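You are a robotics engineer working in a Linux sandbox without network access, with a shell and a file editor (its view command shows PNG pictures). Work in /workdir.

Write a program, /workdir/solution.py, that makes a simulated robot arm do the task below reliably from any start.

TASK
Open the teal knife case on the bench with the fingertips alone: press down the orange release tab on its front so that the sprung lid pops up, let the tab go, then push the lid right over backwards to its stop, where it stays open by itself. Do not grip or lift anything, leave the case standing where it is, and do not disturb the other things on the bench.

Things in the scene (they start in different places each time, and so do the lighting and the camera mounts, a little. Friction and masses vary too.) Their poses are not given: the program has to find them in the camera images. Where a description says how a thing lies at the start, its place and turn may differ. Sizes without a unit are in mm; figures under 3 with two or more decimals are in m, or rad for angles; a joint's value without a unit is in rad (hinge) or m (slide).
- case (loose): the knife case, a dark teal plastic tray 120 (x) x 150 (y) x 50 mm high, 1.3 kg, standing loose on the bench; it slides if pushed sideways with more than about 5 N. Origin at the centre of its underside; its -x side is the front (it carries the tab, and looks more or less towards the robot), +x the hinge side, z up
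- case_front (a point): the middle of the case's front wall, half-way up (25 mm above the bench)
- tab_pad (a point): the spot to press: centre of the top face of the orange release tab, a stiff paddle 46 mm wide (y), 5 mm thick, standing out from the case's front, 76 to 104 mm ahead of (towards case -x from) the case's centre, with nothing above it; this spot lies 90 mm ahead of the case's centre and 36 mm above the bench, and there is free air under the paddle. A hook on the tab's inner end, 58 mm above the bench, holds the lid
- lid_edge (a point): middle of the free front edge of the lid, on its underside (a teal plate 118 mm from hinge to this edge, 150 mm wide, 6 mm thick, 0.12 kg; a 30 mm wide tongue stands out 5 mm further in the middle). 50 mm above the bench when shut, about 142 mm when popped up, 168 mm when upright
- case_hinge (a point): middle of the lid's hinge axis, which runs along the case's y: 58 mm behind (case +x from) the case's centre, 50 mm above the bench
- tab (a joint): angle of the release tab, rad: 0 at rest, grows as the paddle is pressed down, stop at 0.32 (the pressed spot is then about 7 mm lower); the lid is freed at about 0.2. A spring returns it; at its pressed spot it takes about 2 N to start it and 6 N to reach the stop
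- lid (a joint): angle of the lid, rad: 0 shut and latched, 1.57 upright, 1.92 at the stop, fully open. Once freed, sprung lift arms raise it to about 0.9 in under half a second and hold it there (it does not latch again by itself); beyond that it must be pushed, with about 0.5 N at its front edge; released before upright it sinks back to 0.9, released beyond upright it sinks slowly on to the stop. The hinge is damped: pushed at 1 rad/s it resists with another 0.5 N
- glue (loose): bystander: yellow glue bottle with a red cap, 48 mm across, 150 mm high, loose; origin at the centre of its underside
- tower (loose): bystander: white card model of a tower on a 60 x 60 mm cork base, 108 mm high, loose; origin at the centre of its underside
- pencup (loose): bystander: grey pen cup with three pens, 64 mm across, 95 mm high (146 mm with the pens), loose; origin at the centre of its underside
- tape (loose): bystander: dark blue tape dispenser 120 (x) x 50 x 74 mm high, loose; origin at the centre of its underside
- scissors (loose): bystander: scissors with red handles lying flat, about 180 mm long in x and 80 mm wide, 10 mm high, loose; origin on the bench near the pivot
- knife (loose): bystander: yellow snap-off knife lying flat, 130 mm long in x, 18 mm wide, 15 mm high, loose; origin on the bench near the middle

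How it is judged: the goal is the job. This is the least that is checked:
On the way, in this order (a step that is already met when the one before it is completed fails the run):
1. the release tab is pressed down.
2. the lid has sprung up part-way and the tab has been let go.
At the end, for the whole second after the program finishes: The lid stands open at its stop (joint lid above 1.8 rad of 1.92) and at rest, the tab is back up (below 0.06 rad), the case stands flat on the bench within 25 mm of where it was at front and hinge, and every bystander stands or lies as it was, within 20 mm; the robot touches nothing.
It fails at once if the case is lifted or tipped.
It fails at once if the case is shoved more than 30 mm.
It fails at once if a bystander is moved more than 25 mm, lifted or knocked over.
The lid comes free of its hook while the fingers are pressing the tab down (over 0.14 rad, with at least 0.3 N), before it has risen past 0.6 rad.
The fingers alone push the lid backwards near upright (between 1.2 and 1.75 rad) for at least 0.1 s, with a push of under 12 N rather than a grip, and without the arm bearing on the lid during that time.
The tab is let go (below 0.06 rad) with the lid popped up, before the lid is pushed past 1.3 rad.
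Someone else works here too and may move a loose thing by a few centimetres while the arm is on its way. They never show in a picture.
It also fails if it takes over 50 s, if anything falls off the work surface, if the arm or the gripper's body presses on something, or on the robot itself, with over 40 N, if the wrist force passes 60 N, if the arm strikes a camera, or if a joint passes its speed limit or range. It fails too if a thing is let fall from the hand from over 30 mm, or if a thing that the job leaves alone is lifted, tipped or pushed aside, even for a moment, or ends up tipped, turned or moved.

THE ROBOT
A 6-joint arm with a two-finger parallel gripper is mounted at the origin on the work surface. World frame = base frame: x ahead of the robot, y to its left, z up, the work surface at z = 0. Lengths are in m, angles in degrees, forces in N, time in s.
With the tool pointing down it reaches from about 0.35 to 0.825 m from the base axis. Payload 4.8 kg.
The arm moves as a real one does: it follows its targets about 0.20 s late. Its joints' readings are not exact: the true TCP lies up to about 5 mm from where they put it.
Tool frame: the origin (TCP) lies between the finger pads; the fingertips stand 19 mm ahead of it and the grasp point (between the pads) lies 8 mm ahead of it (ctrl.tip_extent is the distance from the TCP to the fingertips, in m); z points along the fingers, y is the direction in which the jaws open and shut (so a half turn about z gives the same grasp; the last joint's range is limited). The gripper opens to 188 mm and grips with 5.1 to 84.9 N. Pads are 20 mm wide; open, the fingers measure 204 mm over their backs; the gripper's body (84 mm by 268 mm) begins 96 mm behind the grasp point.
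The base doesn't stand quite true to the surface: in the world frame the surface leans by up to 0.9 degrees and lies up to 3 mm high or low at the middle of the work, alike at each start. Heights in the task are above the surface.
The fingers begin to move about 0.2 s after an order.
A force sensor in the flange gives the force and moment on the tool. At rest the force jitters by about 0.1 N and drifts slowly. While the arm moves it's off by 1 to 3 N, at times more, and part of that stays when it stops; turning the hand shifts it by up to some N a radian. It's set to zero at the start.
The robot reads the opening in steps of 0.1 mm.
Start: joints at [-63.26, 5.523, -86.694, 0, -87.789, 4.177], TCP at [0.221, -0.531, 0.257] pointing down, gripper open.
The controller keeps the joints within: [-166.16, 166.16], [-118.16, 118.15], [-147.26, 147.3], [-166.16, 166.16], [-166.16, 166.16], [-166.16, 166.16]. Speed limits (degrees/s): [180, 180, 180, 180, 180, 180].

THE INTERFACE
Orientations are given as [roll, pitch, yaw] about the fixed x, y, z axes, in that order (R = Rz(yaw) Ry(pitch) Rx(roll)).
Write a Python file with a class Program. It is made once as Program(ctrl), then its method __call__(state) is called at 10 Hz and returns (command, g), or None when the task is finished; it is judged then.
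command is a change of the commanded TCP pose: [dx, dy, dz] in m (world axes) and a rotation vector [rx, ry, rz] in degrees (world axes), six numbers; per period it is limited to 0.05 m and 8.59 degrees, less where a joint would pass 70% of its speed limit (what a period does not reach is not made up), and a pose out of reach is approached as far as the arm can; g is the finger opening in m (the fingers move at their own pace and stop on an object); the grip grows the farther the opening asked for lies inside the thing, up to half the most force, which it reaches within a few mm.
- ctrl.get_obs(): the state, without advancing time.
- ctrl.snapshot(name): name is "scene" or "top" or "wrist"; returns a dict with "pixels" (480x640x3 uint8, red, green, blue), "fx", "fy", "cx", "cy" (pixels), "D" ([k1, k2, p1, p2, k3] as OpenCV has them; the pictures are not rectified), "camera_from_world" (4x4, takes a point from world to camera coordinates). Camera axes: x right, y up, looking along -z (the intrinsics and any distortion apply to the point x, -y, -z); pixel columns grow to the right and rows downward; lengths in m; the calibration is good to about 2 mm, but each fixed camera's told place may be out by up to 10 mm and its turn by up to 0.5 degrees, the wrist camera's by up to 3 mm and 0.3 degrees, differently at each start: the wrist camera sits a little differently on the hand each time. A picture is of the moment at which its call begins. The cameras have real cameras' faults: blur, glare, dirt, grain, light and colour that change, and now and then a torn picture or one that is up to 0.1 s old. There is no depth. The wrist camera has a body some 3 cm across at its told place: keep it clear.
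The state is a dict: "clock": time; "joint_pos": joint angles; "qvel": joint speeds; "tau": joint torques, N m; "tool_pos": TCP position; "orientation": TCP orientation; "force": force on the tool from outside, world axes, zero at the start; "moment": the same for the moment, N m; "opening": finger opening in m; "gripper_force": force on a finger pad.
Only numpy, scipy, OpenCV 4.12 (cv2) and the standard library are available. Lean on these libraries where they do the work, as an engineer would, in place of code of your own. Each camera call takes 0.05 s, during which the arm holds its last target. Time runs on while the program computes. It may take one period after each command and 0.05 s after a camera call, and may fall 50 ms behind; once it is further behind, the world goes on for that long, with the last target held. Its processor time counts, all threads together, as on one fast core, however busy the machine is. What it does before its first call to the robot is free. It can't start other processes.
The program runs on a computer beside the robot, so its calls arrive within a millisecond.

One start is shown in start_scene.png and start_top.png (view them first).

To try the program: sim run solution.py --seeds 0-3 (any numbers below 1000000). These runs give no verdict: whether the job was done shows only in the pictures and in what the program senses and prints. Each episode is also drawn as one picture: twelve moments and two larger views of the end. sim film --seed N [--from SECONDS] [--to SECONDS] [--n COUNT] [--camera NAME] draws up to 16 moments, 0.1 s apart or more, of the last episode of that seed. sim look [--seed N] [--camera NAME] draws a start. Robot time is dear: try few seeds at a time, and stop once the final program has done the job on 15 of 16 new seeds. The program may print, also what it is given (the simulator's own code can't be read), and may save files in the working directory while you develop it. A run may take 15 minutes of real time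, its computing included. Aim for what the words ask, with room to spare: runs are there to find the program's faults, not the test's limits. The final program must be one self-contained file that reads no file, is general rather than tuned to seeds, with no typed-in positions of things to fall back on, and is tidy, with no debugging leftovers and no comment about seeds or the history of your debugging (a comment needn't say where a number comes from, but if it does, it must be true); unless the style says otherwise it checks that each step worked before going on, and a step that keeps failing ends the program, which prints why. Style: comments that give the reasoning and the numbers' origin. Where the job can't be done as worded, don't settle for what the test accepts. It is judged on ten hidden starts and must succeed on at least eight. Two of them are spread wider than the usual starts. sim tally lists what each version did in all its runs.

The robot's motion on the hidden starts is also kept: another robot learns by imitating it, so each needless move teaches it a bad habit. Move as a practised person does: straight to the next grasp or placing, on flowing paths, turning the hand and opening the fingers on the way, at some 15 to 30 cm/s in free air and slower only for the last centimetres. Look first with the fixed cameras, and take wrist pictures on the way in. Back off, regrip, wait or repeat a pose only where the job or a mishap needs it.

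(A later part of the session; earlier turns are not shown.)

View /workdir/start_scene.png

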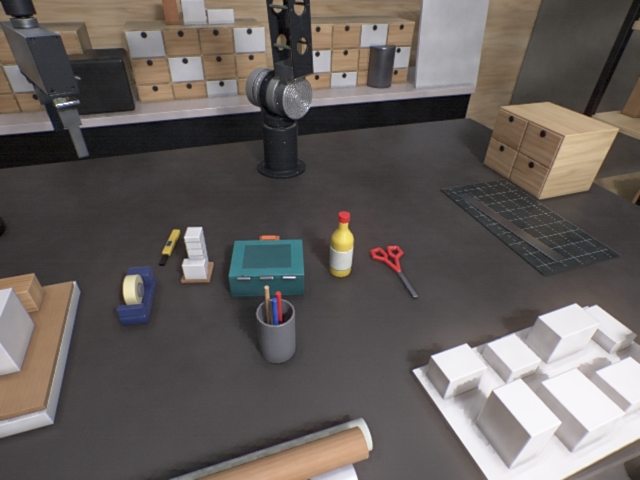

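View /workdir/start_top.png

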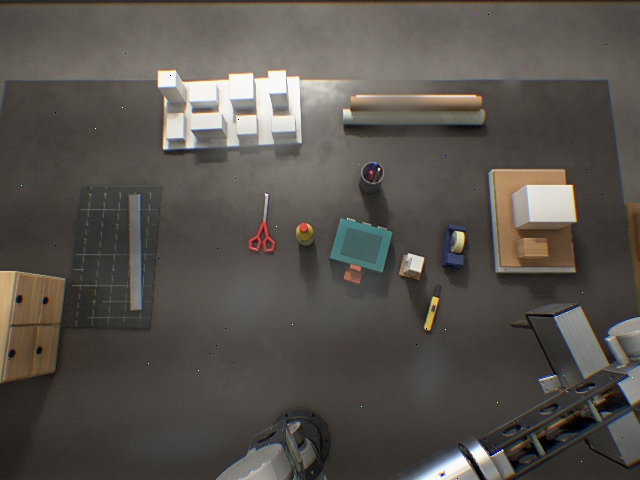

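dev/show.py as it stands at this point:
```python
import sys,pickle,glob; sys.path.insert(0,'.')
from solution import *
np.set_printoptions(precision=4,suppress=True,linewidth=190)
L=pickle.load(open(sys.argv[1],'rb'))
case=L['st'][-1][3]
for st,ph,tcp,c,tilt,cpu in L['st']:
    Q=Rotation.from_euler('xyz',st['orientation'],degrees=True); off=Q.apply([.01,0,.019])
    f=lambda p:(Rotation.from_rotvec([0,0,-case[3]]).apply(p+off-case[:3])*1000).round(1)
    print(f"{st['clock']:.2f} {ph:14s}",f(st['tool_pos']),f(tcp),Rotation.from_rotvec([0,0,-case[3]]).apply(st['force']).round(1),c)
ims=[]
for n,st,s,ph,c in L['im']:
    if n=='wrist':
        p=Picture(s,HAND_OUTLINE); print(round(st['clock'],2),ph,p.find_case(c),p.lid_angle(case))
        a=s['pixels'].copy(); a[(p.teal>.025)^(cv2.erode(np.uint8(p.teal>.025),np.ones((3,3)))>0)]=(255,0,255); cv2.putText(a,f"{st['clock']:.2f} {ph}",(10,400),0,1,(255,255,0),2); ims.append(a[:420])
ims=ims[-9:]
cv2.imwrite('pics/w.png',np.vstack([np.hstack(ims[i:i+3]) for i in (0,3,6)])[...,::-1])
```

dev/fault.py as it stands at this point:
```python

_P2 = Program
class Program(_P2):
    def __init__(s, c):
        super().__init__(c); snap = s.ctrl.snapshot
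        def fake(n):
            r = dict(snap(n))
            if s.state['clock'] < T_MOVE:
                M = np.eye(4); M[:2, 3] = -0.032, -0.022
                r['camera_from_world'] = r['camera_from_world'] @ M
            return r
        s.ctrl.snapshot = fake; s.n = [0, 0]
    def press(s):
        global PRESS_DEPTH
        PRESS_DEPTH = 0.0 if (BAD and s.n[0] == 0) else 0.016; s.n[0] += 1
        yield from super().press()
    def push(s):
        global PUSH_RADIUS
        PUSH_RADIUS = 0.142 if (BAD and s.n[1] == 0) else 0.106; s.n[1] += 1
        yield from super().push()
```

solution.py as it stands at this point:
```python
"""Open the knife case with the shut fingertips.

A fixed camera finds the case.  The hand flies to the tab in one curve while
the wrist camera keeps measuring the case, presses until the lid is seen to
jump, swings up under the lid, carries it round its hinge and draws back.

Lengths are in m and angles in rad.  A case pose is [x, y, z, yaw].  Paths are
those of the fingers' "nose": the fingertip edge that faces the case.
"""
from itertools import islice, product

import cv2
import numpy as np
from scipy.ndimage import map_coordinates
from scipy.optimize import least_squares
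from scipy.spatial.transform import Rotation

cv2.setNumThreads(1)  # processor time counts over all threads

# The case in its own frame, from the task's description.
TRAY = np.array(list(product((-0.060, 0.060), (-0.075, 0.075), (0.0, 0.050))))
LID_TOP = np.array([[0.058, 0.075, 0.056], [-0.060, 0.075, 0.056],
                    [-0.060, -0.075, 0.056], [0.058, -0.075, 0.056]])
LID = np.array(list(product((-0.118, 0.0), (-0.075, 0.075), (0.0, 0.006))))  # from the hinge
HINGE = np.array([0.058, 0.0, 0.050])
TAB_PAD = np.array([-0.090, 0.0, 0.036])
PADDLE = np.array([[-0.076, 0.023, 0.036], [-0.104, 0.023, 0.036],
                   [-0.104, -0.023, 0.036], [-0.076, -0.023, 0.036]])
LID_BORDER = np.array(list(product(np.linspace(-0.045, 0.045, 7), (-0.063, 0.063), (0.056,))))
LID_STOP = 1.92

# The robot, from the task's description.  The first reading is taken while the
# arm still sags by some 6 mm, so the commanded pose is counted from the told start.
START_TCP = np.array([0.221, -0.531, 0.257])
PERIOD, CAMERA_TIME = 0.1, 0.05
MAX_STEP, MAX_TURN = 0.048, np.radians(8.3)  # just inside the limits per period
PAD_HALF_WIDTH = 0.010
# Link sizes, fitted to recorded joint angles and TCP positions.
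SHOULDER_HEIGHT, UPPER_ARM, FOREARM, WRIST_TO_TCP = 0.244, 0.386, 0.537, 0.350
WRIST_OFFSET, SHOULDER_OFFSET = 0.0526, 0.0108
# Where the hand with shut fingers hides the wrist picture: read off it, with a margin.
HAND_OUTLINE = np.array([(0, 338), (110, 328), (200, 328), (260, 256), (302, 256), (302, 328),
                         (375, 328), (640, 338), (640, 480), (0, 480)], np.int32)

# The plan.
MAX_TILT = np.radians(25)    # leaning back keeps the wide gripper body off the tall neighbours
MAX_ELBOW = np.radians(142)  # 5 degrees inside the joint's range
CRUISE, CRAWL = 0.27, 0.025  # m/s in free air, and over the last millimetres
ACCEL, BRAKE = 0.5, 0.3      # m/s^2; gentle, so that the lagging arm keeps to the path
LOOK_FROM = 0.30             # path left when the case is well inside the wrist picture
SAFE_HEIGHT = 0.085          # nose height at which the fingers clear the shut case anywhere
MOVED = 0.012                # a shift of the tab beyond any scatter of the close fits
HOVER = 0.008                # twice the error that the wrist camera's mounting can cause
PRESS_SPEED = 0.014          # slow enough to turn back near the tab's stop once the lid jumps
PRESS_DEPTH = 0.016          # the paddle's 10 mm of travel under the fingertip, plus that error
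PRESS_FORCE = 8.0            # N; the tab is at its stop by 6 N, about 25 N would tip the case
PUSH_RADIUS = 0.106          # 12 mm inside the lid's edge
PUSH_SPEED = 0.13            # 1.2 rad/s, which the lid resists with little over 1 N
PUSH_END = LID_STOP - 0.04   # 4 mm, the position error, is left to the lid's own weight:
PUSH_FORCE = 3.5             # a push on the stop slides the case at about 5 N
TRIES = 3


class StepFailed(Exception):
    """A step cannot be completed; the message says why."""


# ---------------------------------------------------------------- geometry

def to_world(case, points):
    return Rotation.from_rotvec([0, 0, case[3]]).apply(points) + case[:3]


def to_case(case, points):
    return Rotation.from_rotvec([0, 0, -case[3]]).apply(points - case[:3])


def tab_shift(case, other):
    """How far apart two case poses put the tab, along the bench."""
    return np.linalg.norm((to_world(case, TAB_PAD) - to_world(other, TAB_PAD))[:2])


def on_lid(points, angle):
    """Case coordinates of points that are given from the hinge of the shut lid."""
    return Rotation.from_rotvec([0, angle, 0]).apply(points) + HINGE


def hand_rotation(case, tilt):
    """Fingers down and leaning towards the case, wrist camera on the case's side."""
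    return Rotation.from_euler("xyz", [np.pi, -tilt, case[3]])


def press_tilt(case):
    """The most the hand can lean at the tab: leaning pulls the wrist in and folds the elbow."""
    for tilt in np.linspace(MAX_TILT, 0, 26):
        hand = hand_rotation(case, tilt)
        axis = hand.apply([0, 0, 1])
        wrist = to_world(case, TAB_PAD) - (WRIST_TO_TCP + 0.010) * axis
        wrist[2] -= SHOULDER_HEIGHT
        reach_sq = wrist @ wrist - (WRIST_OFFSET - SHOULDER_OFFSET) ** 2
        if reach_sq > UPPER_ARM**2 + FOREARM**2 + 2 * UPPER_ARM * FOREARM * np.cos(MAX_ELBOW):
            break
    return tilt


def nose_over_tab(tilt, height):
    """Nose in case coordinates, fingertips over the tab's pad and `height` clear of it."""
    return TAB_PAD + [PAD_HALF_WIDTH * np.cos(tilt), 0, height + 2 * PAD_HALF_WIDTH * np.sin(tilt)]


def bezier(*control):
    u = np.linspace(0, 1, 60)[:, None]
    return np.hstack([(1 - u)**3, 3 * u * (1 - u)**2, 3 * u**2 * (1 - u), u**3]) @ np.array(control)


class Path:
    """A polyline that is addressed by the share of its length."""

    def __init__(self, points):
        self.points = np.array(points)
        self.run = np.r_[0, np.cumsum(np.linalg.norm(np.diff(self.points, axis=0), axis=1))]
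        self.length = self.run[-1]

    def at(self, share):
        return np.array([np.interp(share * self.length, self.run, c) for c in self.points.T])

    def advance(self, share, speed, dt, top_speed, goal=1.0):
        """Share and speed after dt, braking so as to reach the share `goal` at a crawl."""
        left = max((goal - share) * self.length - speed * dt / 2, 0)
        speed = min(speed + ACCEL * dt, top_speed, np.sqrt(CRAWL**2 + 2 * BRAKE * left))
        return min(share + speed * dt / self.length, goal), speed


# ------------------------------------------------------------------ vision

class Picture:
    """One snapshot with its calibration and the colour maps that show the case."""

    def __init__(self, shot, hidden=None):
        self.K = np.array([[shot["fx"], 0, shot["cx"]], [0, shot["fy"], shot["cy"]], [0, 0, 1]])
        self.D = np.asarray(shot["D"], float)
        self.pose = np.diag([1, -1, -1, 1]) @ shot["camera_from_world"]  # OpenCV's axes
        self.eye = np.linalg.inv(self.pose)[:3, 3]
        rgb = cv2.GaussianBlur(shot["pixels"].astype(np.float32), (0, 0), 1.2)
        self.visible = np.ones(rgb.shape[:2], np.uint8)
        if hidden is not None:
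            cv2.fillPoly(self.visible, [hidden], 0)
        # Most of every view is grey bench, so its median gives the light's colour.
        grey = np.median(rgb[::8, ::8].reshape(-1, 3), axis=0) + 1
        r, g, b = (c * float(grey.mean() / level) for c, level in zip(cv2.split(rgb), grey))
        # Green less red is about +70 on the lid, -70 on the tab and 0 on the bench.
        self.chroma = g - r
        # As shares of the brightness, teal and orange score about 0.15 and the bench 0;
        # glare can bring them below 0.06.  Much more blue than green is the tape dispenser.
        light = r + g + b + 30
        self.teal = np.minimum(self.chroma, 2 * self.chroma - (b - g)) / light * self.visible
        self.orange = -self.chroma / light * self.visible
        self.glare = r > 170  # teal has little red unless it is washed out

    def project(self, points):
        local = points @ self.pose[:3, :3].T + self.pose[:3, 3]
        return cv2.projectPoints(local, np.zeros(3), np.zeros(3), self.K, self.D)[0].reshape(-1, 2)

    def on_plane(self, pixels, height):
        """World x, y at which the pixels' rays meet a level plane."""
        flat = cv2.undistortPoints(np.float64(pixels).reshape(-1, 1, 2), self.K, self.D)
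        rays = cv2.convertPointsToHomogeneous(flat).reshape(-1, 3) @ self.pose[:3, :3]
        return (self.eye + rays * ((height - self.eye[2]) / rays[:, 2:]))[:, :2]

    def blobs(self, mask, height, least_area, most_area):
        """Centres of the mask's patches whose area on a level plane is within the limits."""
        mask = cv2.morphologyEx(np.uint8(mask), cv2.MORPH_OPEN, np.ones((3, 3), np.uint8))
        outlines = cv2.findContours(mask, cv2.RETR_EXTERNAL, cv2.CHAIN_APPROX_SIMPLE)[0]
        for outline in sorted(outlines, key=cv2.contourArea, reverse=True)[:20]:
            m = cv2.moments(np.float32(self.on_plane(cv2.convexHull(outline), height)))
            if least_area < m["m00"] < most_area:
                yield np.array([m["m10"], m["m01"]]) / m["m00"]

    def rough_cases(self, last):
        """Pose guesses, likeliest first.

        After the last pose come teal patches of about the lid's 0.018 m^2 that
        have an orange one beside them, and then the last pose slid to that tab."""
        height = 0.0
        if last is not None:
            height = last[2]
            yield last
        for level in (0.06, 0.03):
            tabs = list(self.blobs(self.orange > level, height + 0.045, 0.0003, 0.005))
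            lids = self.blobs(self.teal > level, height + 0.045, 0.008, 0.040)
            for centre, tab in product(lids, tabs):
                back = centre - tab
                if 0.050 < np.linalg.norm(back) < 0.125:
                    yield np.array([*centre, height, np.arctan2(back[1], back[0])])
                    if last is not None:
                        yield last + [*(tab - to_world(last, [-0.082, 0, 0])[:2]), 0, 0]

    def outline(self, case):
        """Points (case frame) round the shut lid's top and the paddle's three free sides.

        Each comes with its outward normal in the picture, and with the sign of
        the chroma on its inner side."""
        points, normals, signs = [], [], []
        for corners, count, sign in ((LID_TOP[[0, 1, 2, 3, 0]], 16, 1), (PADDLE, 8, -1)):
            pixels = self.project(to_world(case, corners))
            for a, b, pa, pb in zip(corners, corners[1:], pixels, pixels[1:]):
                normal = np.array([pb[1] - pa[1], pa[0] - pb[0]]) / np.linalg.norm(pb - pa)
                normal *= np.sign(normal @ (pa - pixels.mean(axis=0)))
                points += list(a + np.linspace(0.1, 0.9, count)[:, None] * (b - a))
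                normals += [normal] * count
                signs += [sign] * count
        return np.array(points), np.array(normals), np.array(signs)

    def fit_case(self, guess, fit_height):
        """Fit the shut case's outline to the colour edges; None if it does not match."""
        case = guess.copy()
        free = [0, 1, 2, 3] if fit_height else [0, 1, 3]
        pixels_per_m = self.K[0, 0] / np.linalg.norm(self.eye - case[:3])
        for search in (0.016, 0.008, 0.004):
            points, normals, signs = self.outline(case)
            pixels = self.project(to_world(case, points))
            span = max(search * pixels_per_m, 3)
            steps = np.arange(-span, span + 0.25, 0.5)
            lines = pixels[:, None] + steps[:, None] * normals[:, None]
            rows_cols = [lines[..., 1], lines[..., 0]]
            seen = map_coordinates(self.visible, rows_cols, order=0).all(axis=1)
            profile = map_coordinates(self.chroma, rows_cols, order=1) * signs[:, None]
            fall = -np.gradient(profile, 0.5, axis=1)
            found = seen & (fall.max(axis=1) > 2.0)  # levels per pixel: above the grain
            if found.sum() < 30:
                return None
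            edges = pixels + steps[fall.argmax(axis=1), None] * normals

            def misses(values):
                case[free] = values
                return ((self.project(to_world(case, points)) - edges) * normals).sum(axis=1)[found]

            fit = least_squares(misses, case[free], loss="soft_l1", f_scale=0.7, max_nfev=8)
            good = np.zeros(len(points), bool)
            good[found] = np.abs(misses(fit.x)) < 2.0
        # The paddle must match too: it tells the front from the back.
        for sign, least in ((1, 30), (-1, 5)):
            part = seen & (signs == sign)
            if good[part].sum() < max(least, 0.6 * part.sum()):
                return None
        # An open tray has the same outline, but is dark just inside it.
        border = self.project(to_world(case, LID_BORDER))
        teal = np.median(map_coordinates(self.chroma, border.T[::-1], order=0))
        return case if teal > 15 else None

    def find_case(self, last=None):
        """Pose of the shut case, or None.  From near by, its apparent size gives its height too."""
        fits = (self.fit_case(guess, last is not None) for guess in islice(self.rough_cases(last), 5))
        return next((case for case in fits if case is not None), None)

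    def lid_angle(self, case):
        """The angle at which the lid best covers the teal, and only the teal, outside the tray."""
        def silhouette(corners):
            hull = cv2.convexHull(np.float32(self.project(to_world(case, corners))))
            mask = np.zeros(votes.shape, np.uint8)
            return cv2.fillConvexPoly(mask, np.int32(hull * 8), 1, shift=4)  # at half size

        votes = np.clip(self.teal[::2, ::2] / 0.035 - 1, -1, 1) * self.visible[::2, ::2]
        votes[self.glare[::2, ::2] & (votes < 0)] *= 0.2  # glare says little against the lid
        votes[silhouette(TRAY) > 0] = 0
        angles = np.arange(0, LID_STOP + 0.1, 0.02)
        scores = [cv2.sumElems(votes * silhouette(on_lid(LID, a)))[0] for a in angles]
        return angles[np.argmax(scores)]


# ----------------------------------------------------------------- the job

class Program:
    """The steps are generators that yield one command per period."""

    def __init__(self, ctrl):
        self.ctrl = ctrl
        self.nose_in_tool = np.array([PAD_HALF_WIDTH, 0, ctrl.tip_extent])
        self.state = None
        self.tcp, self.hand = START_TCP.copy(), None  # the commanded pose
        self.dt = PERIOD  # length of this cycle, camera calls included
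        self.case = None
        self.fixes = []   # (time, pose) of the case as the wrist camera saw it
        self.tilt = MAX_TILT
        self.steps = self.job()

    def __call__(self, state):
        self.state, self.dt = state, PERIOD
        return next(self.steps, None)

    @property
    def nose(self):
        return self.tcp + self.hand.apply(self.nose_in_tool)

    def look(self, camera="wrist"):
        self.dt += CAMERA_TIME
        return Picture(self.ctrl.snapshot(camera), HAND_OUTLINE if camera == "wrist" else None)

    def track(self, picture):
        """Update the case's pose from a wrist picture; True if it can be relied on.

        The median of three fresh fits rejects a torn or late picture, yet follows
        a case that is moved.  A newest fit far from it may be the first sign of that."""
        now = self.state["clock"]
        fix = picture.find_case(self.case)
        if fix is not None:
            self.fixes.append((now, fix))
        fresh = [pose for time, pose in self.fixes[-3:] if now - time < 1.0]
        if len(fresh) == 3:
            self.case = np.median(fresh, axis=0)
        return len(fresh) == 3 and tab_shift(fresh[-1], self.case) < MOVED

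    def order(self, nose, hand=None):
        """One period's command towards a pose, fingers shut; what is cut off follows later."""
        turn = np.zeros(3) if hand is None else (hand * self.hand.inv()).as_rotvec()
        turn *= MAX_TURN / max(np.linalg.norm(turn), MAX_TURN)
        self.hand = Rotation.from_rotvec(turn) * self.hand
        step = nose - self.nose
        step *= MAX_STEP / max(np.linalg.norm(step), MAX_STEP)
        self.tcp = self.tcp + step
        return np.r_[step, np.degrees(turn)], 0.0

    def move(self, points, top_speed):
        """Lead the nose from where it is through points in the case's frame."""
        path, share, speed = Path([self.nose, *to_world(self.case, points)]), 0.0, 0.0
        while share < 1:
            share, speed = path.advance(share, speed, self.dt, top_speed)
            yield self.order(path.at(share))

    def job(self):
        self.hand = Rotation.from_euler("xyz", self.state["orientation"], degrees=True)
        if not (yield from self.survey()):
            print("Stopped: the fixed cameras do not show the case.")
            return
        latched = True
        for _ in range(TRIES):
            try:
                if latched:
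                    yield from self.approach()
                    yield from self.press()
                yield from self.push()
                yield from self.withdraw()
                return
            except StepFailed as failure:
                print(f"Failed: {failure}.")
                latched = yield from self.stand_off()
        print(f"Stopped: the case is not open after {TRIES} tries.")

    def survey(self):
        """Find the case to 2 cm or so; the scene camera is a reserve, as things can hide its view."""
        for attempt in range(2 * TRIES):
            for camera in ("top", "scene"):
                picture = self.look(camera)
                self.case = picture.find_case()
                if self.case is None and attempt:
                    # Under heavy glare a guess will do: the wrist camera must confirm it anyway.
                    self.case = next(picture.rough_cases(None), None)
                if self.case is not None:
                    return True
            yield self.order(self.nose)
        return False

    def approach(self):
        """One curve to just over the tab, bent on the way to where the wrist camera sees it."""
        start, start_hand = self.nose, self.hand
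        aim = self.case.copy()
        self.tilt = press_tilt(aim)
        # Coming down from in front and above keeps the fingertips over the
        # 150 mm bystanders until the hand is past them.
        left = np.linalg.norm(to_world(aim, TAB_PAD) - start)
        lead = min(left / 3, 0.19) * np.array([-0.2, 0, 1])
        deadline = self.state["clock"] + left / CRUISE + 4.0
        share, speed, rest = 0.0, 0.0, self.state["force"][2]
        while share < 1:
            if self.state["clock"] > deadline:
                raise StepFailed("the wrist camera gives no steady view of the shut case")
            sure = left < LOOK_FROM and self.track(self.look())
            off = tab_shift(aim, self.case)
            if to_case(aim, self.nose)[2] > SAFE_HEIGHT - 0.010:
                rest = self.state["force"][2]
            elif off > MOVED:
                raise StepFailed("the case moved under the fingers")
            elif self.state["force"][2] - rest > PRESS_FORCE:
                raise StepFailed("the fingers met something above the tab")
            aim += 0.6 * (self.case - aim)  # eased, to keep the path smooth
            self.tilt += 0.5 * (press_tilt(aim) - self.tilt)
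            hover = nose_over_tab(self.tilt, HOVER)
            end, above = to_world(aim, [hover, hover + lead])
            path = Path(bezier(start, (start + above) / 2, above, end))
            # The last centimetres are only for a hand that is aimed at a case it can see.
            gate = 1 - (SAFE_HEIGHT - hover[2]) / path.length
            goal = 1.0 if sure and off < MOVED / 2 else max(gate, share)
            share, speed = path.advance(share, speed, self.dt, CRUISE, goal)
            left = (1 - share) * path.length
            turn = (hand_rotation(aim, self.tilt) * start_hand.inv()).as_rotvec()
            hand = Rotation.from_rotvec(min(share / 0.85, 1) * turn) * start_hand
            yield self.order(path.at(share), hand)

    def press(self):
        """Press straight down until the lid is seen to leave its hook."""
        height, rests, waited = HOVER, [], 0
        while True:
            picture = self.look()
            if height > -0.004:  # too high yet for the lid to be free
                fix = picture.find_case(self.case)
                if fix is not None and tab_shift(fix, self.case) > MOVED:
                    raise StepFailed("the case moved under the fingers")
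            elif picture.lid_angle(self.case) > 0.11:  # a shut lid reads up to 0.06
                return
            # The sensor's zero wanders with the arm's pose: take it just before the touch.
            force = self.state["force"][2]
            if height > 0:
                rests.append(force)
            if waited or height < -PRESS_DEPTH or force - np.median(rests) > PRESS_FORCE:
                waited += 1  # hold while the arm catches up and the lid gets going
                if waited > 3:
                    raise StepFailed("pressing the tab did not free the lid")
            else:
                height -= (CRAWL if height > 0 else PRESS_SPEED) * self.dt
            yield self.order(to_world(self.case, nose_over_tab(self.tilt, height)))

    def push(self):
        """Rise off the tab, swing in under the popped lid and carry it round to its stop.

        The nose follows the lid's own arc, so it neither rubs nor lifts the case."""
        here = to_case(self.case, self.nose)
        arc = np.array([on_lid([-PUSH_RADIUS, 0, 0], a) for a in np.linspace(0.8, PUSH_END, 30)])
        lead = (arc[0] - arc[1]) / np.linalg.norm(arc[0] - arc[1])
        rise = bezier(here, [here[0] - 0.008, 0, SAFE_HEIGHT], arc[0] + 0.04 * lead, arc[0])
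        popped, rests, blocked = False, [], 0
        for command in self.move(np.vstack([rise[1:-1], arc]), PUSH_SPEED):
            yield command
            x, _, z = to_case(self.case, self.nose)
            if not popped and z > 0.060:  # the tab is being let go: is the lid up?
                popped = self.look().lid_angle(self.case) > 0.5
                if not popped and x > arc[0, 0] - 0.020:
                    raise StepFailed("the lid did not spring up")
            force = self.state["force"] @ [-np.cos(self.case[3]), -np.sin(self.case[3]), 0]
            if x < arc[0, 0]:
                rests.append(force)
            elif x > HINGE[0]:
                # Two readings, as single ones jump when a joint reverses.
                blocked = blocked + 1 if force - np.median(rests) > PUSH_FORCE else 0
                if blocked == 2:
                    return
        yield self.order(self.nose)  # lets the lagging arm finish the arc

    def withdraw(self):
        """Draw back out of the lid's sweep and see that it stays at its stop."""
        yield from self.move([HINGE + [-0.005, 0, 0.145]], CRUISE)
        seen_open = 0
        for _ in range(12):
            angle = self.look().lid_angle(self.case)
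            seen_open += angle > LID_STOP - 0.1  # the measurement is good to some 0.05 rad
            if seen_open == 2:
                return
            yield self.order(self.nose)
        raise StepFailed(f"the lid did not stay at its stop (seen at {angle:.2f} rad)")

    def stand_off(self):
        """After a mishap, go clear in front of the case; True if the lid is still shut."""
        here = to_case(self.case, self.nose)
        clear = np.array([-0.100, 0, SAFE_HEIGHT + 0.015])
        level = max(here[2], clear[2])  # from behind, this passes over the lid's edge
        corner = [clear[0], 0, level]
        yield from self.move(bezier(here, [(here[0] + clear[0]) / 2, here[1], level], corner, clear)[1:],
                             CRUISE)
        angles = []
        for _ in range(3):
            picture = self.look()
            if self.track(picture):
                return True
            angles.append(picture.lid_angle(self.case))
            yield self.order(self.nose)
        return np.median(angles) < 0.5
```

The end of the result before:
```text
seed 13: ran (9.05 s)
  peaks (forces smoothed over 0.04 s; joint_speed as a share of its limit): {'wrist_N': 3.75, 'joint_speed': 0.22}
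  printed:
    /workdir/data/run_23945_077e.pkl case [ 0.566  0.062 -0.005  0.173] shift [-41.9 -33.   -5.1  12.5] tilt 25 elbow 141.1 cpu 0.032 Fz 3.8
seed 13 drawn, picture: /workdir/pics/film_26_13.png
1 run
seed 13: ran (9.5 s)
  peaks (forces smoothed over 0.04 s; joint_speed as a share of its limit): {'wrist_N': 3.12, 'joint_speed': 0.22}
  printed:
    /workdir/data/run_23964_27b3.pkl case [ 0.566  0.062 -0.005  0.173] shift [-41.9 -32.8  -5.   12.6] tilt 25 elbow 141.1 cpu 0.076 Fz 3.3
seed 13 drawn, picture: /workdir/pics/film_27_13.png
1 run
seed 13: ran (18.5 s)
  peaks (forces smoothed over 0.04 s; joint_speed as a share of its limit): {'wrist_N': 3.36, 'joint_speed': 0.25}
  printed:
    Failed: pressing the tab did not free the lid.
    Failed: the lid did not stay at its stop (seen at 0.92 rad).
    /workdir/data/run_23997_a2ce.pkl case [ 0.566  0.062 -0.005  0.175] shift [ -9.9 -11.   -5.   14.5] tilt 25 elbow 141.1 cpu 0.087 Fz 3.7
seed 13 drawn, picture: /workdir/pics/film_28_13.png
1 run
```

```bash
cd /workdir; python3 dev/show.py data/run_23964_27b3.pkl | sed -n '17,42p' | cut -c1-130; (cat solution.py dev/tail.py dev/fault.py; echo "T_MOVE=3.2; BAD=0") | sed 's/-0.032, -0.022/0.025, -0.03/' > dev/f.py; sim run dev/f.py --seeds 13
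```

View /workdir/pics/film_28_13.png

```text
1.65 approach       [-255.7 -251.5  236.9] [-211.9 -190.7  228.9] [-0.8 -0.9 -1.8] [0.6077 0.0946 0.     0.1601]
1.75 approach       [-240.3 -228.7  234.6] [-196.6 -168.7  225.2] [-0.  -1.1 -0.7] [0.6077 0.0946 0.     0.1601]
1.85 approach       [-225.  -206.3  231.8] [-181.2 -147.   220.7] [-1.4 -0.9 -1.4] [0.6077 0.0946 0.     0.1601]
1.95 approach       [-210.1 -184.4  228.5] [-165.9 -125.4  215.4] [-1.2 -2.3 -1.7] [0.6077 0.0946 0.     0.1601]
2.05 approach       [-195.  -162.7  224.6] [-143.1  -94.1  205.2] [ 0.2 -1.9 -1.9] [0.6077 0.0946 0.     0.1601]
2.20 approach       [-173.4 -130.2  217.9] [-120.1  -63.5  191.9] [-1.3 -0.4 -1.2] [0.6077 0.0946 0.     0.1601]
2.35 approach       [-153.1 -102.4  209.3] [-103.8  -39.6  170.1] [-1.2 -1.2 -2.9] [ 0.596   0.0828 -0.0063  0.1707]
2.50 approach       [-130.5  -71.9  199.1] [-87.3 -19.1 147.8] [-0.5 -1.3 -0.7] [ 0.5962  0.0826 -0.0057  0.1693]
2.65 approach       [-112.1  -43.9  180.5] [-74.2  -4.  126.8] [-1.5 -2.3 -2. ] [ 0.5962  0.0821 -0.0057  0.1667]
2.80 approach       [-96.  -21.9 158.9] [-65.    5.3 108.6] [-1.  -1.6 -1.8] [ 0.5962  0.0821 -0.0057  0.1667]
2.95 approach       [-82.4  -5.5 137.5] [-79.2   1.   94.6] [-0.4 -1.6 -1.8] [ 0.5657  0.0609 -0.005   0.1667]
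3.10 approach       [-72.7   5.1 118.1] [-84.7  -1.3  86.9] [ 0.5 -0.4 -1.9] [ 0.5654  0.0609 -0.005   0.1726]
3.25 approach       [-78.1   5.1  99.9] [-87.1  -2.3  84. ] [-0.2 -1.6 -2.4] [ 0.5655  0.061  -0.0047  0.1726]
3.40 approach       [-83.5   1.5  90.1] [-84.3  -0.9  69.8] [ 0.1 -2.  -2.8] [ 0.5655  0.0613 -0.0047  0.1726]
3.55 approach       [-86.1  -0.9  85.7] [-81.8  -0.3  57.9] [-0.2 -1.8 -1.1] [ 0.5658  0.0615 -0.005   0.1727]
3.70 approach       [-84.5  -1.   77.2] [-81.1  -0.2  54.2] [-1.2 -1.6 -2.7] [ 0.5658  0.0616 -0.005   0.1727]
3.85 approach       [-83.2  -0.9  64.2] [-80.8  -0.1  52.6] [-0.6 -1.4 -3.1] [ 0.5658  0.0617 -0.005   0.1727]
4.00 press/press    [-82.   -0.8  57.2] [-80.8  -0.1  48.8] [ 0.1 -2.2 -1.9] [ 0.5658  0.0617 -0.005   0.1727]
4.15 press/press    [-81.4  -0.8  54.1] [-80.8  -0.1  45.1] [-0.  -1.8 -2. ] [ 0.5658  0.0617 -0.005   0.1727]
4.30 press/press    [-81.3  -0.6  50.7] [-80.8  -0.1  41.3] [ 0.  -2.1 -1.7] [ 0.5658  0.0617 -0.005   0.1727]
4.45 press/press    [-81.3  -0.3  47. ] [-80.8  -0.1  39.2] [-0.3 -2.3 -1.5] [ 0.5658  0.0617 -0.005   0.1727]
4.60 press/press    [-81.2  -0.1  43.6] [-80.8  -0.   37.1] [-1.3 -2.   0.2] [ 0.5658  0.0617 -0.005   0.1727]
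4.75 press/press    [-81.1  -0.2  40.9] [-80.8  -0.   35. ] [-1.9 -2.1  0.5] [ 0.5658  0.0617 -0.005   0.1727]
4.90 push/push      [-81.   -0.2  38.8] [-81.8  -0.   46.2] [-1.3 -2.2  1.1] [ 0.5658  0.0617 -0.005   0.1727]
5.05 push/push      [-80.8  -0.2  37.2] [-80.5  -0.   58.7] [-1.  -2.1  1.4] [ 0.5658  0.0617 -0.005   0.1727]
5.15 push/push      [-81.5  -0.2  39. ] [-76.2  -0.   70.9] [ 4.  -1.6  1.2] [ 0.5658  0.0617 -0.005   0.1727]
seed 13: ran (10.5 s)
  peaks (forces smoothed over 0.04 s; joint_speed as a share of its limit): {'wrist_N': 3.23, 'joint_speed': 0.27}
  printed:
    Failed: the case moved under the fingers.
    /workdir/data/run_24030_606e.pkl case [ 0.566  0.062 -0.005  0.172] shift [ 15.1 -40.8  -4.9  12.1] tilt 25 elbow 141.4 cpu 0.054 Fz 3.9
seed 13 drawn, picture: /workdir/pics/film_29_13.png
1 run
```

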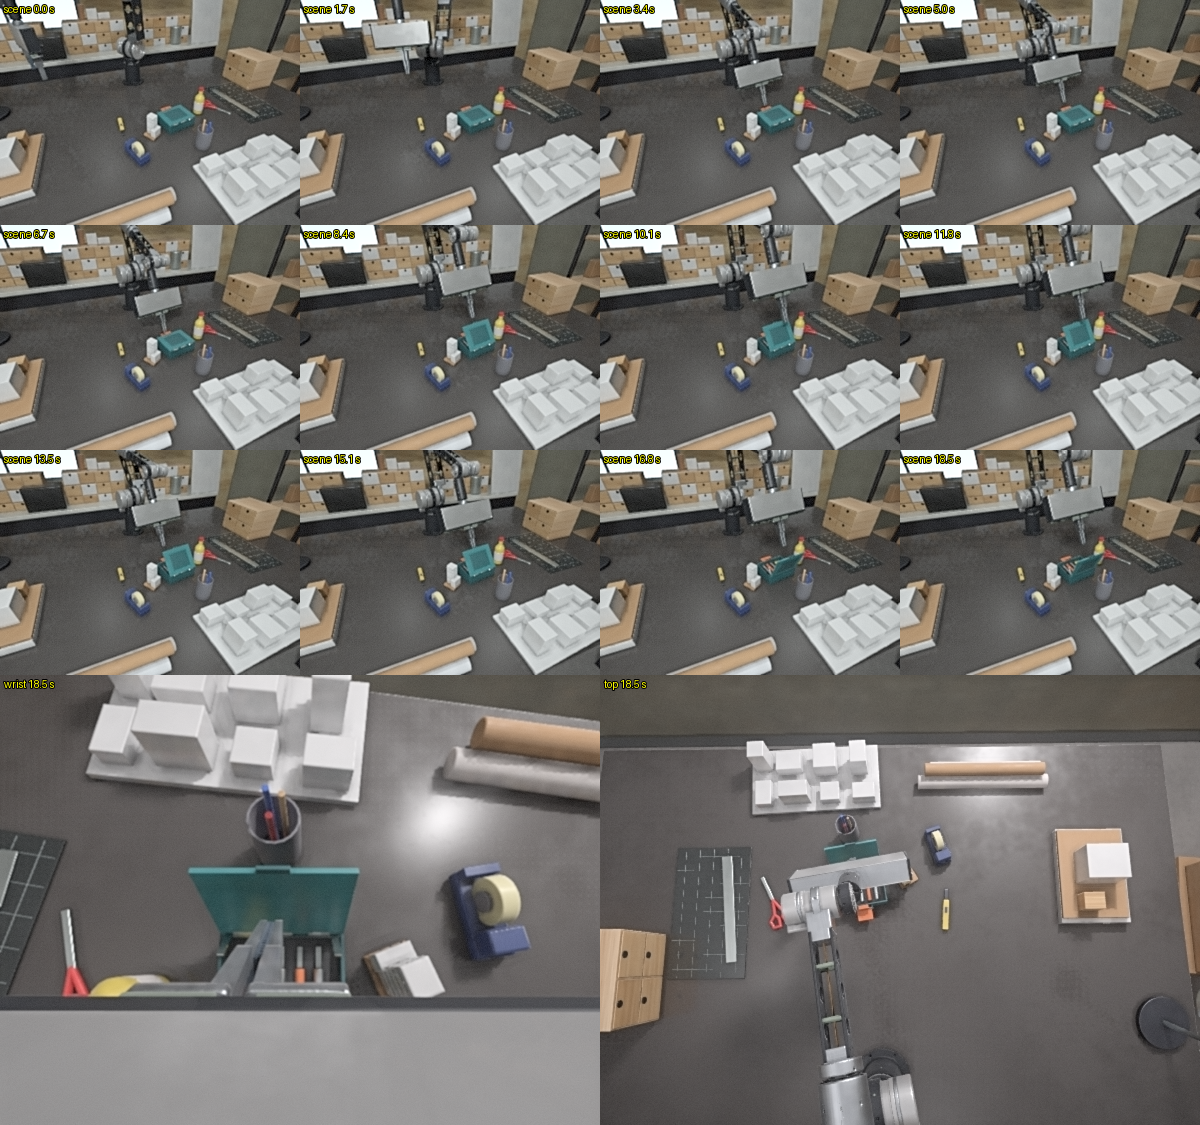

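```bash
cd /workdir; sed -i 's/lid_angle(self.case) > 0.11:/lid_angle(self.case) > 0.15:/' solution.py; cat solution.py; awk 'length>100' solution.py
```

```text
"""Open the knife case with the shut fingertips.

A fixed camera finds the case.  The hand flies to the tab in one curve while
the wrist camera keeps measuring the case, presses until the lid is seen to
jump, swings up under the lid, carries it round its hinge and draws back.

Lengths are in m and angles in rad.  A case pose is [x, y, z, yaw].  Paths are
those of the fingers' "nose": the fingertip edge that faces the case.
"""
from itertools import islice, product

import cv2
import numpy as np
from scipy.ndimage import map_coordinates
from scipy.optimize import least_squares
from scipy.spatial.transform import Rotation

cv2.setNumThreads(1)  # processor time counts over all threads

# The case in its own frame, from the task's description.
TRAY = np.array(list(product((-0.060, 0.060), (-0.075, 0.075), (0.0, 0.050))))
LID_TOP = np.array([[0.058, 0.075, 0.056], [-0.060, 0.075, 0.056],
                    [-0.060, -0.075, 0.056], [0.058, -0.075, 0.056]])
LID = np.array(list(product((-0.118, 0.0), (-0.075, 0.075), (0.0, 0.006))))  # from the hinge
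HINGE = np.array([0.058, 0.0, 0.050])
TAB_PAD = np.array([-0.090, 0.0, 0.036])
PADDLE = np.array([[-0.076, 0.023, 0.036], [-0.104, 0.023, 0.036],
                   [-0.104, -0.023, 0.036], [-0.076, -0.023, 0.036]])
LID_BORDER = np.array(list(product(np.linspace(-0.045, 0.045, 7), (-0.063, 0.063), (0.056,))))
LID_STOP = 1.92

# The robot, from the task's description.  The first reading is taken while the
# arm still sags by some 6 mm, so the commanded pose is counted from the told start.
START_TCP = np.array([0.221, -0.531, 0.257])
PERIOD, CAMERA_TIME = 0.1, 0.05
MAX_STEP, MAX_TURN = 0.048, np.radians(8.3)  # just inside the limits per period
PAD_HALF_WIDTH = 0.010
# Link sizes, fitted to recorded joint angles and TCP positions.
SHOULDER_HEIGHT, UPPER_ARM, FOREARM, WRIST_TO_TCP = 0.244, 0.386, 0.537, 0.350
WRIST_OFFSET, SHOULDER_OFFSET = 0.0526, 0.0108
# Where the hand with shut fingers hides the wrist picture: read off it, with a margin.
HAND_OUTLINE = np.array([(0, 338), (110, 328), (200, 328), (260, 256), (302, 256), (302, 328),
                         (375, 328), (640, 338), (640, 480), (0, 480)], np.int32)

# The plan.
MAX_TILT = np.radians(25)    # leaning back keeps the wide gripper body off the tall neighbours
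MAX_ELBOW = np.radians(142)  # 5 degrees inside the joint's range
CRUISE, CRAWL = 0.27, 0.025  # m/s in free air, and over the last millimetres
ACCEL, BRAKE = 0.5, 0.3      # m/s^2; gentle, so that the lagging arm keeps to the path
LOOK_FROM = 0.30             # path left when the case is well inside the wrist picture
SAFE_HEIGHT = 0.085          # nose height at which the fingers clear the shut case anywhere
MOVED = 0.012                # a shift of the tab beyond any scatter of the close fits
HOVER = 0.008                # twice the error that the wrist camera's mounting can cause
PRESS_SPEED = 0.014          # slow enough to turn back near the tab's stop once the lid jumps
PRESS_DEPTH = 0.016          # the paddle's 10 mm of travel under the fingertip, plus that error
PRESS_FORCE = 8.0            # N; the tab is at its stop by 6 N, about 25 N would tip the case
PUSH_RADIUS = 0.106          # 12 mm inside the lid's edge
PUSH_SPEED = 0.13            # 1.2 rad/s, which the lid resists with little over 1 N
PUSH_END = LID_STOP - 0.04   # 4 mm, the position error, is left to the lid's own weight:
PUSH_FORCE = 3.5             # a push on the stop slides the case at about 5 N
TRIES = 3


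class StepFailed(Exception):
    """A step cannot be completed; the message says why."""


# ---------------------------------------------------------------- geometry

def to_world(case, points):
    return Rotation.from_rotvec([0, 0, case[3]]).apply(points) + case[:3]


def to_case(case, points):
    return Rotation.from_rotvec([0, 0, -case[3]]).apply(points - case[:3])


def tab_shift(case, other):
    """How far apart two case poses put the tab, along the bench."""
    return np.linalg.norm((to_world(case, TAB_PAD) - to_world(other, TAB_PAD))[:2])


def on_lid(points, angle):
    """Case coordinates of points that are given from the hinge of the shut lid."""
    return Rotation.from_rotvec([0, angle, 0]).apply(points) + HINGE


def hand_rotation(case, tilt):
    """Fingers down and leaning towards the case, wrist camera on the case's side."""
    return Rotation.from_euler("xyz", [np.pi, -tilt, case[3]])


def press_tilt(case):
    """The most the hand can lean at the tab: leaning pulls the wrist in and folds the elbow."""
    for tilt in np.linspace(MAX_TILT, 0, 26):
        hand = hand_rotation(case, tilt)
        axis = hand.apply([0, 0, 1])
        wrist = to_world(case, TAB_PAD) - (WRIST_TO_TCP + 0.010) * axis
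        wrist[2] -= SHOULDER_HEIGHT
        reach_sq = wrist @ wrist - (WRIST_OFFSET - SHOULDER_OFFSET) ** 2
        if reach_sq > UPPER_ARM**2 + FOREARM**2 + 2 * UPPER_ARM * FOREARM * np.cos(MAX_ELBOW):
            break
    return tilt


def nose_over_tab(tilt, height):
    """Nose in case coordinates, fingertips over the tab's pad and `height` clear of it."""
    return TAB_PAD + [PAD_HALF_WIDTH * np.cos(tilt), 0, height + 2 * PAD_HALF_WIDTH * np.sin(tilt)]


def bezier(*control):
    u = np.linspace(0, 1, 60)[:, None]
    return np.hstack([(1 - u)**3, 3 * u * (1 - u)**2, 3 * u**2 * (1 - u), u**3]) @ np.array(control)


class Path:
    """A polyline that is addressed by the share of its length."""

    def __init__(self, points):
        self.points = np.array(points)
        self.run = np.r_[0, np.cumsum(np.linalg.norm(np.diff(self.points, axis=0), axis=1))]
        self.length = self.run[-1]

    def at(self, share):
        return np.array([np.interp(share * self.length, self.run, c) for c in self.points.T])

    def advance(self, share, speed, dt, top_speed, goal=1.0):
        """Share and speed after dt, braking so as to reach the share `goal` at a crawl."""
        left = max((goal - share) * self.length - speed * dt / 2, 0)
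        speed = min(speed + ACCEL * dt, top_speed, np.sqrt(CRAWL**2 + 2 * BRAKE * left))
        return min(share + speed * dt / self.length, goal), speed


# ------------------------------------------------------------------ vision

class Picture:
    """One snapshot with its calibration and the colour maps that show the case."""

    def __init__(self, shot, hidden=None):
        self.K = np.array([[shot["fx"], 0, shot["cx"]], [0, shot["fy"], shot["cy"]], [0, 0, 1]])
        self.D = np.asarray(shot["D"], float)
        self.pose = np.diag([1, -1, -1, 1]) @ shot["camera_from_world"]  # OpenCV's axes
        self.eye = np.linalg.inv(self.pose)[:3, 3]
        rgb = cv2.GaussianBlur(shot["pixels"].astype(np.float32), (0, 0), 1.2)
        self.visible = np.ones(rgb.shape[:2], np.uint8)
        if hidden is not None:
            cv2.fillPoly(self.visible, [hidden], 0)
        # Most of every view is grey bench, so its median gives the light's colour.
        grey = np.median(rgb[::8, ::8].reshape(-1, 3), axis=0) + 1
        r, g, b = (c * float(grey.mean() / level) for c, level in zip(cv2.split(rgb), grey))
        # Green less red is about +70 on the lid, -70 on the tab and 0 on the bench.
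        self.chroma = g - r
        # As shares of the brightness, teal and orange score about 0.15 and the bench 0;
        # glare can bring them below 0.06.  Much more blue than green is the tape dispenser.
        light = r + g + b + 30
        self.teal = np.minimum(self.chroma, 2 * self.chroma - (b - g)) / light * self.visible
        self.orange = -self.chroma / light * self.visible
        self.glare = r > 170  # teal has little red unless it is washed out

    def project(self, points):
        local = points @ self.pose[:3, :3].T + self.pose[:3, 3]
        return cv2.projectPoints(local, np.zeros(3), np.zeros(3), self.K, self.D)[0].reshape(-1, 2)

    def on_plane(self, pixels, height):
        """World x, y at which the pixels' rays meet a level plane."""
        flat = cv2.undistortPoints(np.float64(pixels).reshape(-1, 1, 2), self.K, self.D)
        rays = cv2.convertPointsToHomogeneous(flat).reshape(-1, 3) @ self.pose[:3, :3]
        return (self.eye + rays * ((height - self.eye[2]) / rays[:, 2:]))[:, :2]

    def blobs(self, mask, height, least_area, most_area):
        """Centres of the mask's patches whose area on a level plane is within the limits."""
        mask = cv2.morphologyEx(np.uint8(mask), cv2.MORPH_OPEN, np.ones((3, 3), np.uint8))
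        outlines = cv2.findContours(mask, cv2.RETR_EXTERNAL, cv2.CHAIN_APPROX_SIMPLE)[0]
        for outline in sorted(outlines, key=cv2.contourArea, reverse=True)[:20]:
            m = cv2.moments(np.float32(self.on_plane(cv2.convexHull(outline), height)))
            if least_area < m["m00"] < most_area:
                yield np.array([m["m10"], m["m01"]]) / m["m00"]

    def rough_cases(self, last):
        """Pose guesses, likeliest first.

        After the last pose come teal patches of about the lid's 0.018 m^2 that
        have an orange one beside them, and then the last pose slid to that tab."""
        height = 0.0
        if last is not None:
            height = last[2]
            yield last
        for level in (0.06, 0.03):
            tabs = list(self.blobs(self.orange > level, height + 0.045, 0.0003, 0.005))
            lids = self.blobs(self.teal > level, height + 0.045, 0.008, 0.040)
            for centre, tab in product(lids, tabs):
                back = centre - tab
                if 0.050 < np.linalg.norm(back) < 0.125:
                    yield np.array([*centre, height, np.arctan2(back[1], back[0])])
                    if last is not None:
                        yield last + [*(tab - to_world(last, [-0.082, 0, 0])[:2]), 0, 0]

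    def outline(self, case):
        """Points (case frame) round the shut lid's top and the paddle's three free sides.

        Each comes with its outward normal in the picture, and with the sign of
        the chroma on its inner side."""
        points, normals, signs = [], [], []
        for corners, count, sign in ((LID_TOP[[0, 1, 2, 3, 0]], 16, 1), (PADDLE, 8, -1)):
            pixels = self.project(to_world(case, corners))
            for a, b, pa, pb in zip(corners, corners[1:], pixels, pixels[1:]):
                normal = np.array([pb[1] - pa[1], pa[0] - pb[0]]) / np.linalg.norm(pb - pa)
                normal *= np.sign(normal @ (pa - pixels.mean(axis=0)))
                points += list(a + np.linspace(0.1, 0.9, count)[:, None] * (b - a))
                normals += [normal] * count
                signs += [sign] * count
        return np.array(points), np.array(normals), np.array(signs)

    def fit_case(self, guess, fit_height):
        """Fit the shut case's outline to the colour edges; None if it does not match."""
        case = guess.copy()
        free = [0, 1, 2, 3] if fit_height else [0, 1, 3]
        pixels_per_m = self.K[0, 0] / np.linalg.norm(self.eye - case[:3])
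        for search in (0.016, 0.008, 0.004):
            points, normals, signs = self.outline(case)
            pixels = self.project(to_world(case, points))
            span = max(search * pixels_per_m, 3)
            steps = np.arange(-span, span + 0.25, 0.5)
            lines = pixels[:, None] + steps[:, None] * normals[:, None]
            rows_cols = [lines[..., 1], lines[..., 0]]
            seen = map_coordinates(self.visible, rows_cols, order=0).all(axis=1)
            profile = map_coordinates(self.chroma, rows_cols, order=1) * signs[:, None]
            fall = -np.gradient(profile, 0.5, axis=1)
            found = seen & (fall.max(axis=1) > 2.0)  # levels per pixel: above the grain
            if found.sum() < 30:
                return None
            edges = pixels + steps[fall.argmax(axis=1), None] * normals

            def misses(values):
                case[free] = values
                return ((self.project(to_world(case, points)) - edges) * normals).sum(axis=1)[found]

            fit = least_squares(misses, case[free], loss="soft_l1", f_scale=0.7, max_nfev=8)
            good = np.zeros(len(points), bool)
            good[found] = np.abs(misses(fit.x)) < 2.0
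        # The paddle must match too: it tells the front from the back.
        for sign, least in ((1, 30), (-1, 5)):
            part = seen & (signs == sign)
            if good[part].sum() < max(least, 0.6 * part.sum()):
                return None
        # An open tray has the same outline, but is dark just inside it.
        border = self.project(to_world(case, LID_BORDER))
        teal = np.median(map_coordinates(self.chroma, border.T[::-1], order=0))
        return case if teal > 15 else None

    def find_case(self, last=None):
        """Pose of the shut case, or None.  From near by, its apparent size gives its height too."""
        fits = (self.fit_case(guess, last is not None) for guess in islice(self.rough_cases(last), 5))
        return next((case for case in fits if case is not None), None)

    def lid_angle(self, case):
        """The angle at which the lid best covers the teal, and only the teal, outside the tray."""
        def silhouette(corners):
            hull = cv2.convexHull(np.float32(self.project(to_world(case, corners))))
            mask = np.zeros(votes.shape, np.uint8)
            return cv2.fillConvexPoly(mask, np.int32(hull * 8), 1, shift=4)  # at half size

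        votes = np.clip(self.teal[::2, ::2] / 0.035 - 1, -1, 1) * self.visible[::2, ::2]
        votes[self.glare[::2, ::2] & (votes < 0)] *= 0.2  # glare says little against the lid
        votes[silhouette(TRAY) > 0] = 0
        angles = np.arange(0, LID_STOP + 0.1, 0.02)
        scores = [cv2.sumElems(votes * silhouette(on_lid(LID, a)))[0] for a in angles]
        return angles[np.argmax(scores)]


# ----------------------------------------------------------------- the job

class Program:
    """The steps are generators that yield one command per period."""

    def __init__(self, ctrl):
        self.ctrl = ctrl
        self.nose_in_tool = np.array([PAD_HALF_WIDTH, 0, ctrl.tip_extent])
        self.state = None
        self.tcp, self.hand = START_TCP.copy(), None  # the commanded pose
        self.dt = PERIOD  # length of this cycle, camera calls included
        self.case = None
        self.fixes = []   # (time, pose) of the case as the wrist camera saw it
        self.tilt = MAX_TILT
        self.steps = self.job()

    def __call__(self, state):
        self.state, self.dt = state, PERIOD
        return next(self.steps, None)

    @property
    def nose(self):
        return self.tcp + self.hand.apply(self.nose_in_tool)

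    def look(self, camera="wrist"):
        self.dt += CAMERA_TIME
        return Picture(self.ctrl.snapshot(camera), HAND_OUTLINE if camera == "wrist" else None)

    def track(self, picture):
        """Update the case's pose from a wrist picture; True if it can be relied on.

        The median of three fresh fits rejects a torn or late picture, yet follows
        a case that is moved.  A newest fit far from it may be the first sign of that."""
        now = self.state["clock"]
        fix = picture.find_case(self.case)
        if fix is not None:
            self.fixes.append((now, fix))
        fresh = [pose for time, pose in self.fixes[-3:] if now - time < 1.0]
        if len(fresh) == 3:
            self.case = np.median(fresh, axis=0)
        return len(fresh) == 3 and tab_shift(fresh[-1], self.case) < MOVED

    def order(self, nose, hand=None):
        """One period's command towards a pose, fingers shut; what is cut off follows later."""
        turn = np.zeros(3) if hand is None else (hand * self.hand.inv()).as_rotvec()
        turn *= MAX_TURN / max(np.linalg.norm(turn), MAX_TURN)
        self.hand = Rotation.from_rotvec(turn) * self.hand
        step = nose - self.nose
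        step *= MAX_STEP / max(np.linalg.norm(step), MAX_STEP)
        self.tcp = self.tcp + step
        return np.r_[step, np.degrees(turn)], 0.0

    def move(self, points, top_speed):
        """Lead the nose from where it is through points in the case's frame."""
        path, share, speed = Path([self.nose, *to_world(self.case, points)]), 0.0, 0.0
        while share < 1:
            share, speed = path.advance(share, speed, self.dt, top_speed)
            yield self.order(path.at(share))

    def job(self):
        self.hand = Rotation.from_euler("xyz", self.state["orientation"], degrees=True)
        if not (yield from self.survey()):
            print("Stopped: the fixed cameras do not show the case.")
            return
        latched = True
        for _ in range(TRIES):
            try:
                if latched:
                    yield from self.approach()
                    yield from self.press()
                yield from self.push()
                yield from self.withdraw()
                return
            except StepFailed as failure:
                print(f"Failed: {failure}.")
                latched = yield from self.stand_off()
        print(f"Stopped: the case is not open after {TRIES} tries.")

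    def survey(self):
        """Find the case to 2 cm or so; the scene camera is a reserve, as things can hide its view."""
        for attempt in range(2 * TRIES):
            for camera in ("top", "scene"):
                picture = self.look(camera)
                self.case = picture.find_case()
                if self.case is None and attempt:
                    # Under heavy glare a guess will do: the wrist camera must confirm it anyway.
                    self.case = next(picture.rough_cases(None), None)
                if self.case is not None:
                    return True
            yield self.order(self.nose)
        return False

    def approach(self):
        """One curve to just over the tab, bent on the way to where the wrist camera sees it."""
        start, start_hand = self.nose, self.hand
        aim = self.case.copy()
        self.tilt = press_tilt(aim)
        # Coming down from in front and above keeps the fingertips over the
        # 150 mm bystanders until the hand is past them.
        left = np.linalg.norm(to_world(aim, TAB_PAD) - start)
        lead = min(left / 3, 0.19) * np.array([-0.2, 0, 1])
        deadline = self.state["clock"] + left / CRUISE + 4.0
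        share, speed, rest = 0.0, 0.0, self.state["force"][2]
        while share < 1:
            if self.state["clock"] > deadline:
                raise StepFailed("the wrist camera gives no steady view of the shut case")
            sure = left < LOOK_FROM and self.track(self.look())
            off = tab_shift(aim, self.case)
            if to_case(aim, self.nose)[2] > SAFE_HEIGHT - 0.010:
                rest = self.state["force"][2]
            elif off > MOVED:
                raise StepFailed("the case moved under the fingers")
            elif self.state["force"][2] - rest > PRESS_FORCE:
                raise StepFailed("the fingers met something above the tab")
            aim += 0.6 * (self.case - aim)  # eased, to keep the path smooth
            self.tilt += 0.5 * (press_tilt(aim) - self.tilt)
            hover = nose_over_tab(self.tilt, HOVER)
            end, above = to_world(aim, [hover, hover + lead])
            path = Path(bezier(start, (start + above) / 2, above, end))
            # The last centimetres are only for a hand that is aimed at a case it can see.
            gate = 1 - (SAFE_HEIGHT - hover[2]) / path.length
            goal = 1.0 if sure and off < MOVED / 2 else max(gate, share)
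            share, speed = path.advance(share, speed, self.dt, CRUISE, goal)
            left = (1 - share) * path.length
            turn = (hand_rotation(aim, self.tilt) * start_hand.inv()).as_rotvec()
            hand = Rotation.from_rotvec(min(share / 0.85, 1) * turn) * start_hand
            yield self.order(path.at(share), hand)

    def press(self):
        """Press straight down until the lid is seen to leave its hook."""
        height, rests, waited = HOVER, [], 0
        while True:
            picture = self.look()
            if height > -0.004:  # too high yet for the lid to be free
                fix = picture.find_case(self.case)
                if fix is not None and tab_shift(fix, self.case) > MOVED:
                    raise StepFailed("the case moved under the fingers")
            elif picture.lid_angle(self.case) > 0.15:  # a shut lid reads up to 0.06
                return
            # The sensor's zero wanders with the arm's pose: take it just before the touch.
            force = self.state["force"][2]
            if height > 0:
                rests.append(force)
            if waited or height < -PRESS_DEPTH or force - np.median(rests) > PRESS_FORCE:
                waited += 1  # hold while the arm catches up and the lid gets going
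                if waited > 3:
                    raise StepFailed("pressing the tab did not free the lid")
            else:
                height -= (CRAWL if height > 0 else PRESS_SPEED) * self.dt
            yield self.order(to_world(self.case, nose_over_tab(self.tilt, height)))

    def push(self):
        """Rise off the tab, swing in under the popped lid and carry it round to its stop.

        The nose follows the lid's own arc, so it neither rubs nor lifts the case."""
        here = to_case(self.case, self.nose)
        arc = np.array([on_lid([-PUSH_RADIUS, 0, 0], a) for a in np.linspace(0.8, PUSH_END, 30)])
        lead = (arc[0] - arc[1]) / np.linalg.norm(arc[0] - arc[1])
        rise = bezier(here, [here[0] - 0.008, 0, SAFE_HEIGHT], arc[0] + 0.04 * lead, arc[0])
        popped, rests, blocked = False, [], 0
        for command in self.move(np.vstack([rise[1:-1], arc]), PUSH_SPEED):
            yield command
            x, _, z = to_case(self.case, self.nose)
            if not popped and z > 0.060:  # the tab is being let go: is the lid up?
                popped = self.look().lid_angle(self.case) > 0.5
                if not popped and x > arc[0, 0] - 0.020:
                    raise StepFailed("the lid did not spring up")
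            force = self.state["force"] @ [-np.cos(self.case[3]), -np.sin(self.case[3]), 0]
            if x < arc[0, 0]:
                rests.append(force)
            elif x > HINGE[0]:
                # Two readings, as single ones jump when a joint reverses.
                blocked = blocked + 1 if force - np.median(rests) > PUSH_FORCE else 0
                if blocked == 2:
                    return
        yield self.order(self.nose)  # lets the lagging arm finish the arc

    def withdraw(self):
        """Draw back out of the lid's sweep and see that it stays at its stop."""
        yield from self.move([HINGE + [-0.005, 0, 0.145]], CRUISE)
        seen_open = 0
        for _ in range(12):
            angle = self.look().lid_angle(self.case)
            seen_open += angle > LID_STOP - 0.1  # the measurement is good to some 0.05 rad
            if seen_open == 2:
                return
            yield self.order(self.nose)
        raise StepFailed(f"the lid did not stay at its stop (seen at {angle:.2f} rad)")

    def stand_off(self):
        """After a mishap, go clear in front of the case; True if the lid is still shut."""
        here = to_case(self.case, self.nose)
        clear = np.array([-0.100, 0, SAFE_HEIGHT + 0.015])
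        level = max(here[2], clear[2])  # from behind, this passes over the lid's edge
        corner = [clear[0], 0, level]
        yield from self.move(bezier(here, [(here[0] + clear[0]) / 2, here[1], level], corner, clear)[1:],
                             CRUISE)
        angles = []
        for _ in range(3):
            picture = self.look()
            if self.track(picture):
                return True
            angles.append(picture.lid_angle(self.case))
            yield self.order(self.nose)
        return np.median(angles) < 0.5
        fits = (self.fit_case(guess, last is not None) for guess in islice(self.rough_cases(last), 5))
        """Find the case to 2 cm or so; the scene camera is a reserve, as things can hide its view."""
        yield from self.move(bezier(here, [(here[0] + clear[0]) / 2, here[1], level], corner, clear)[1:],
```

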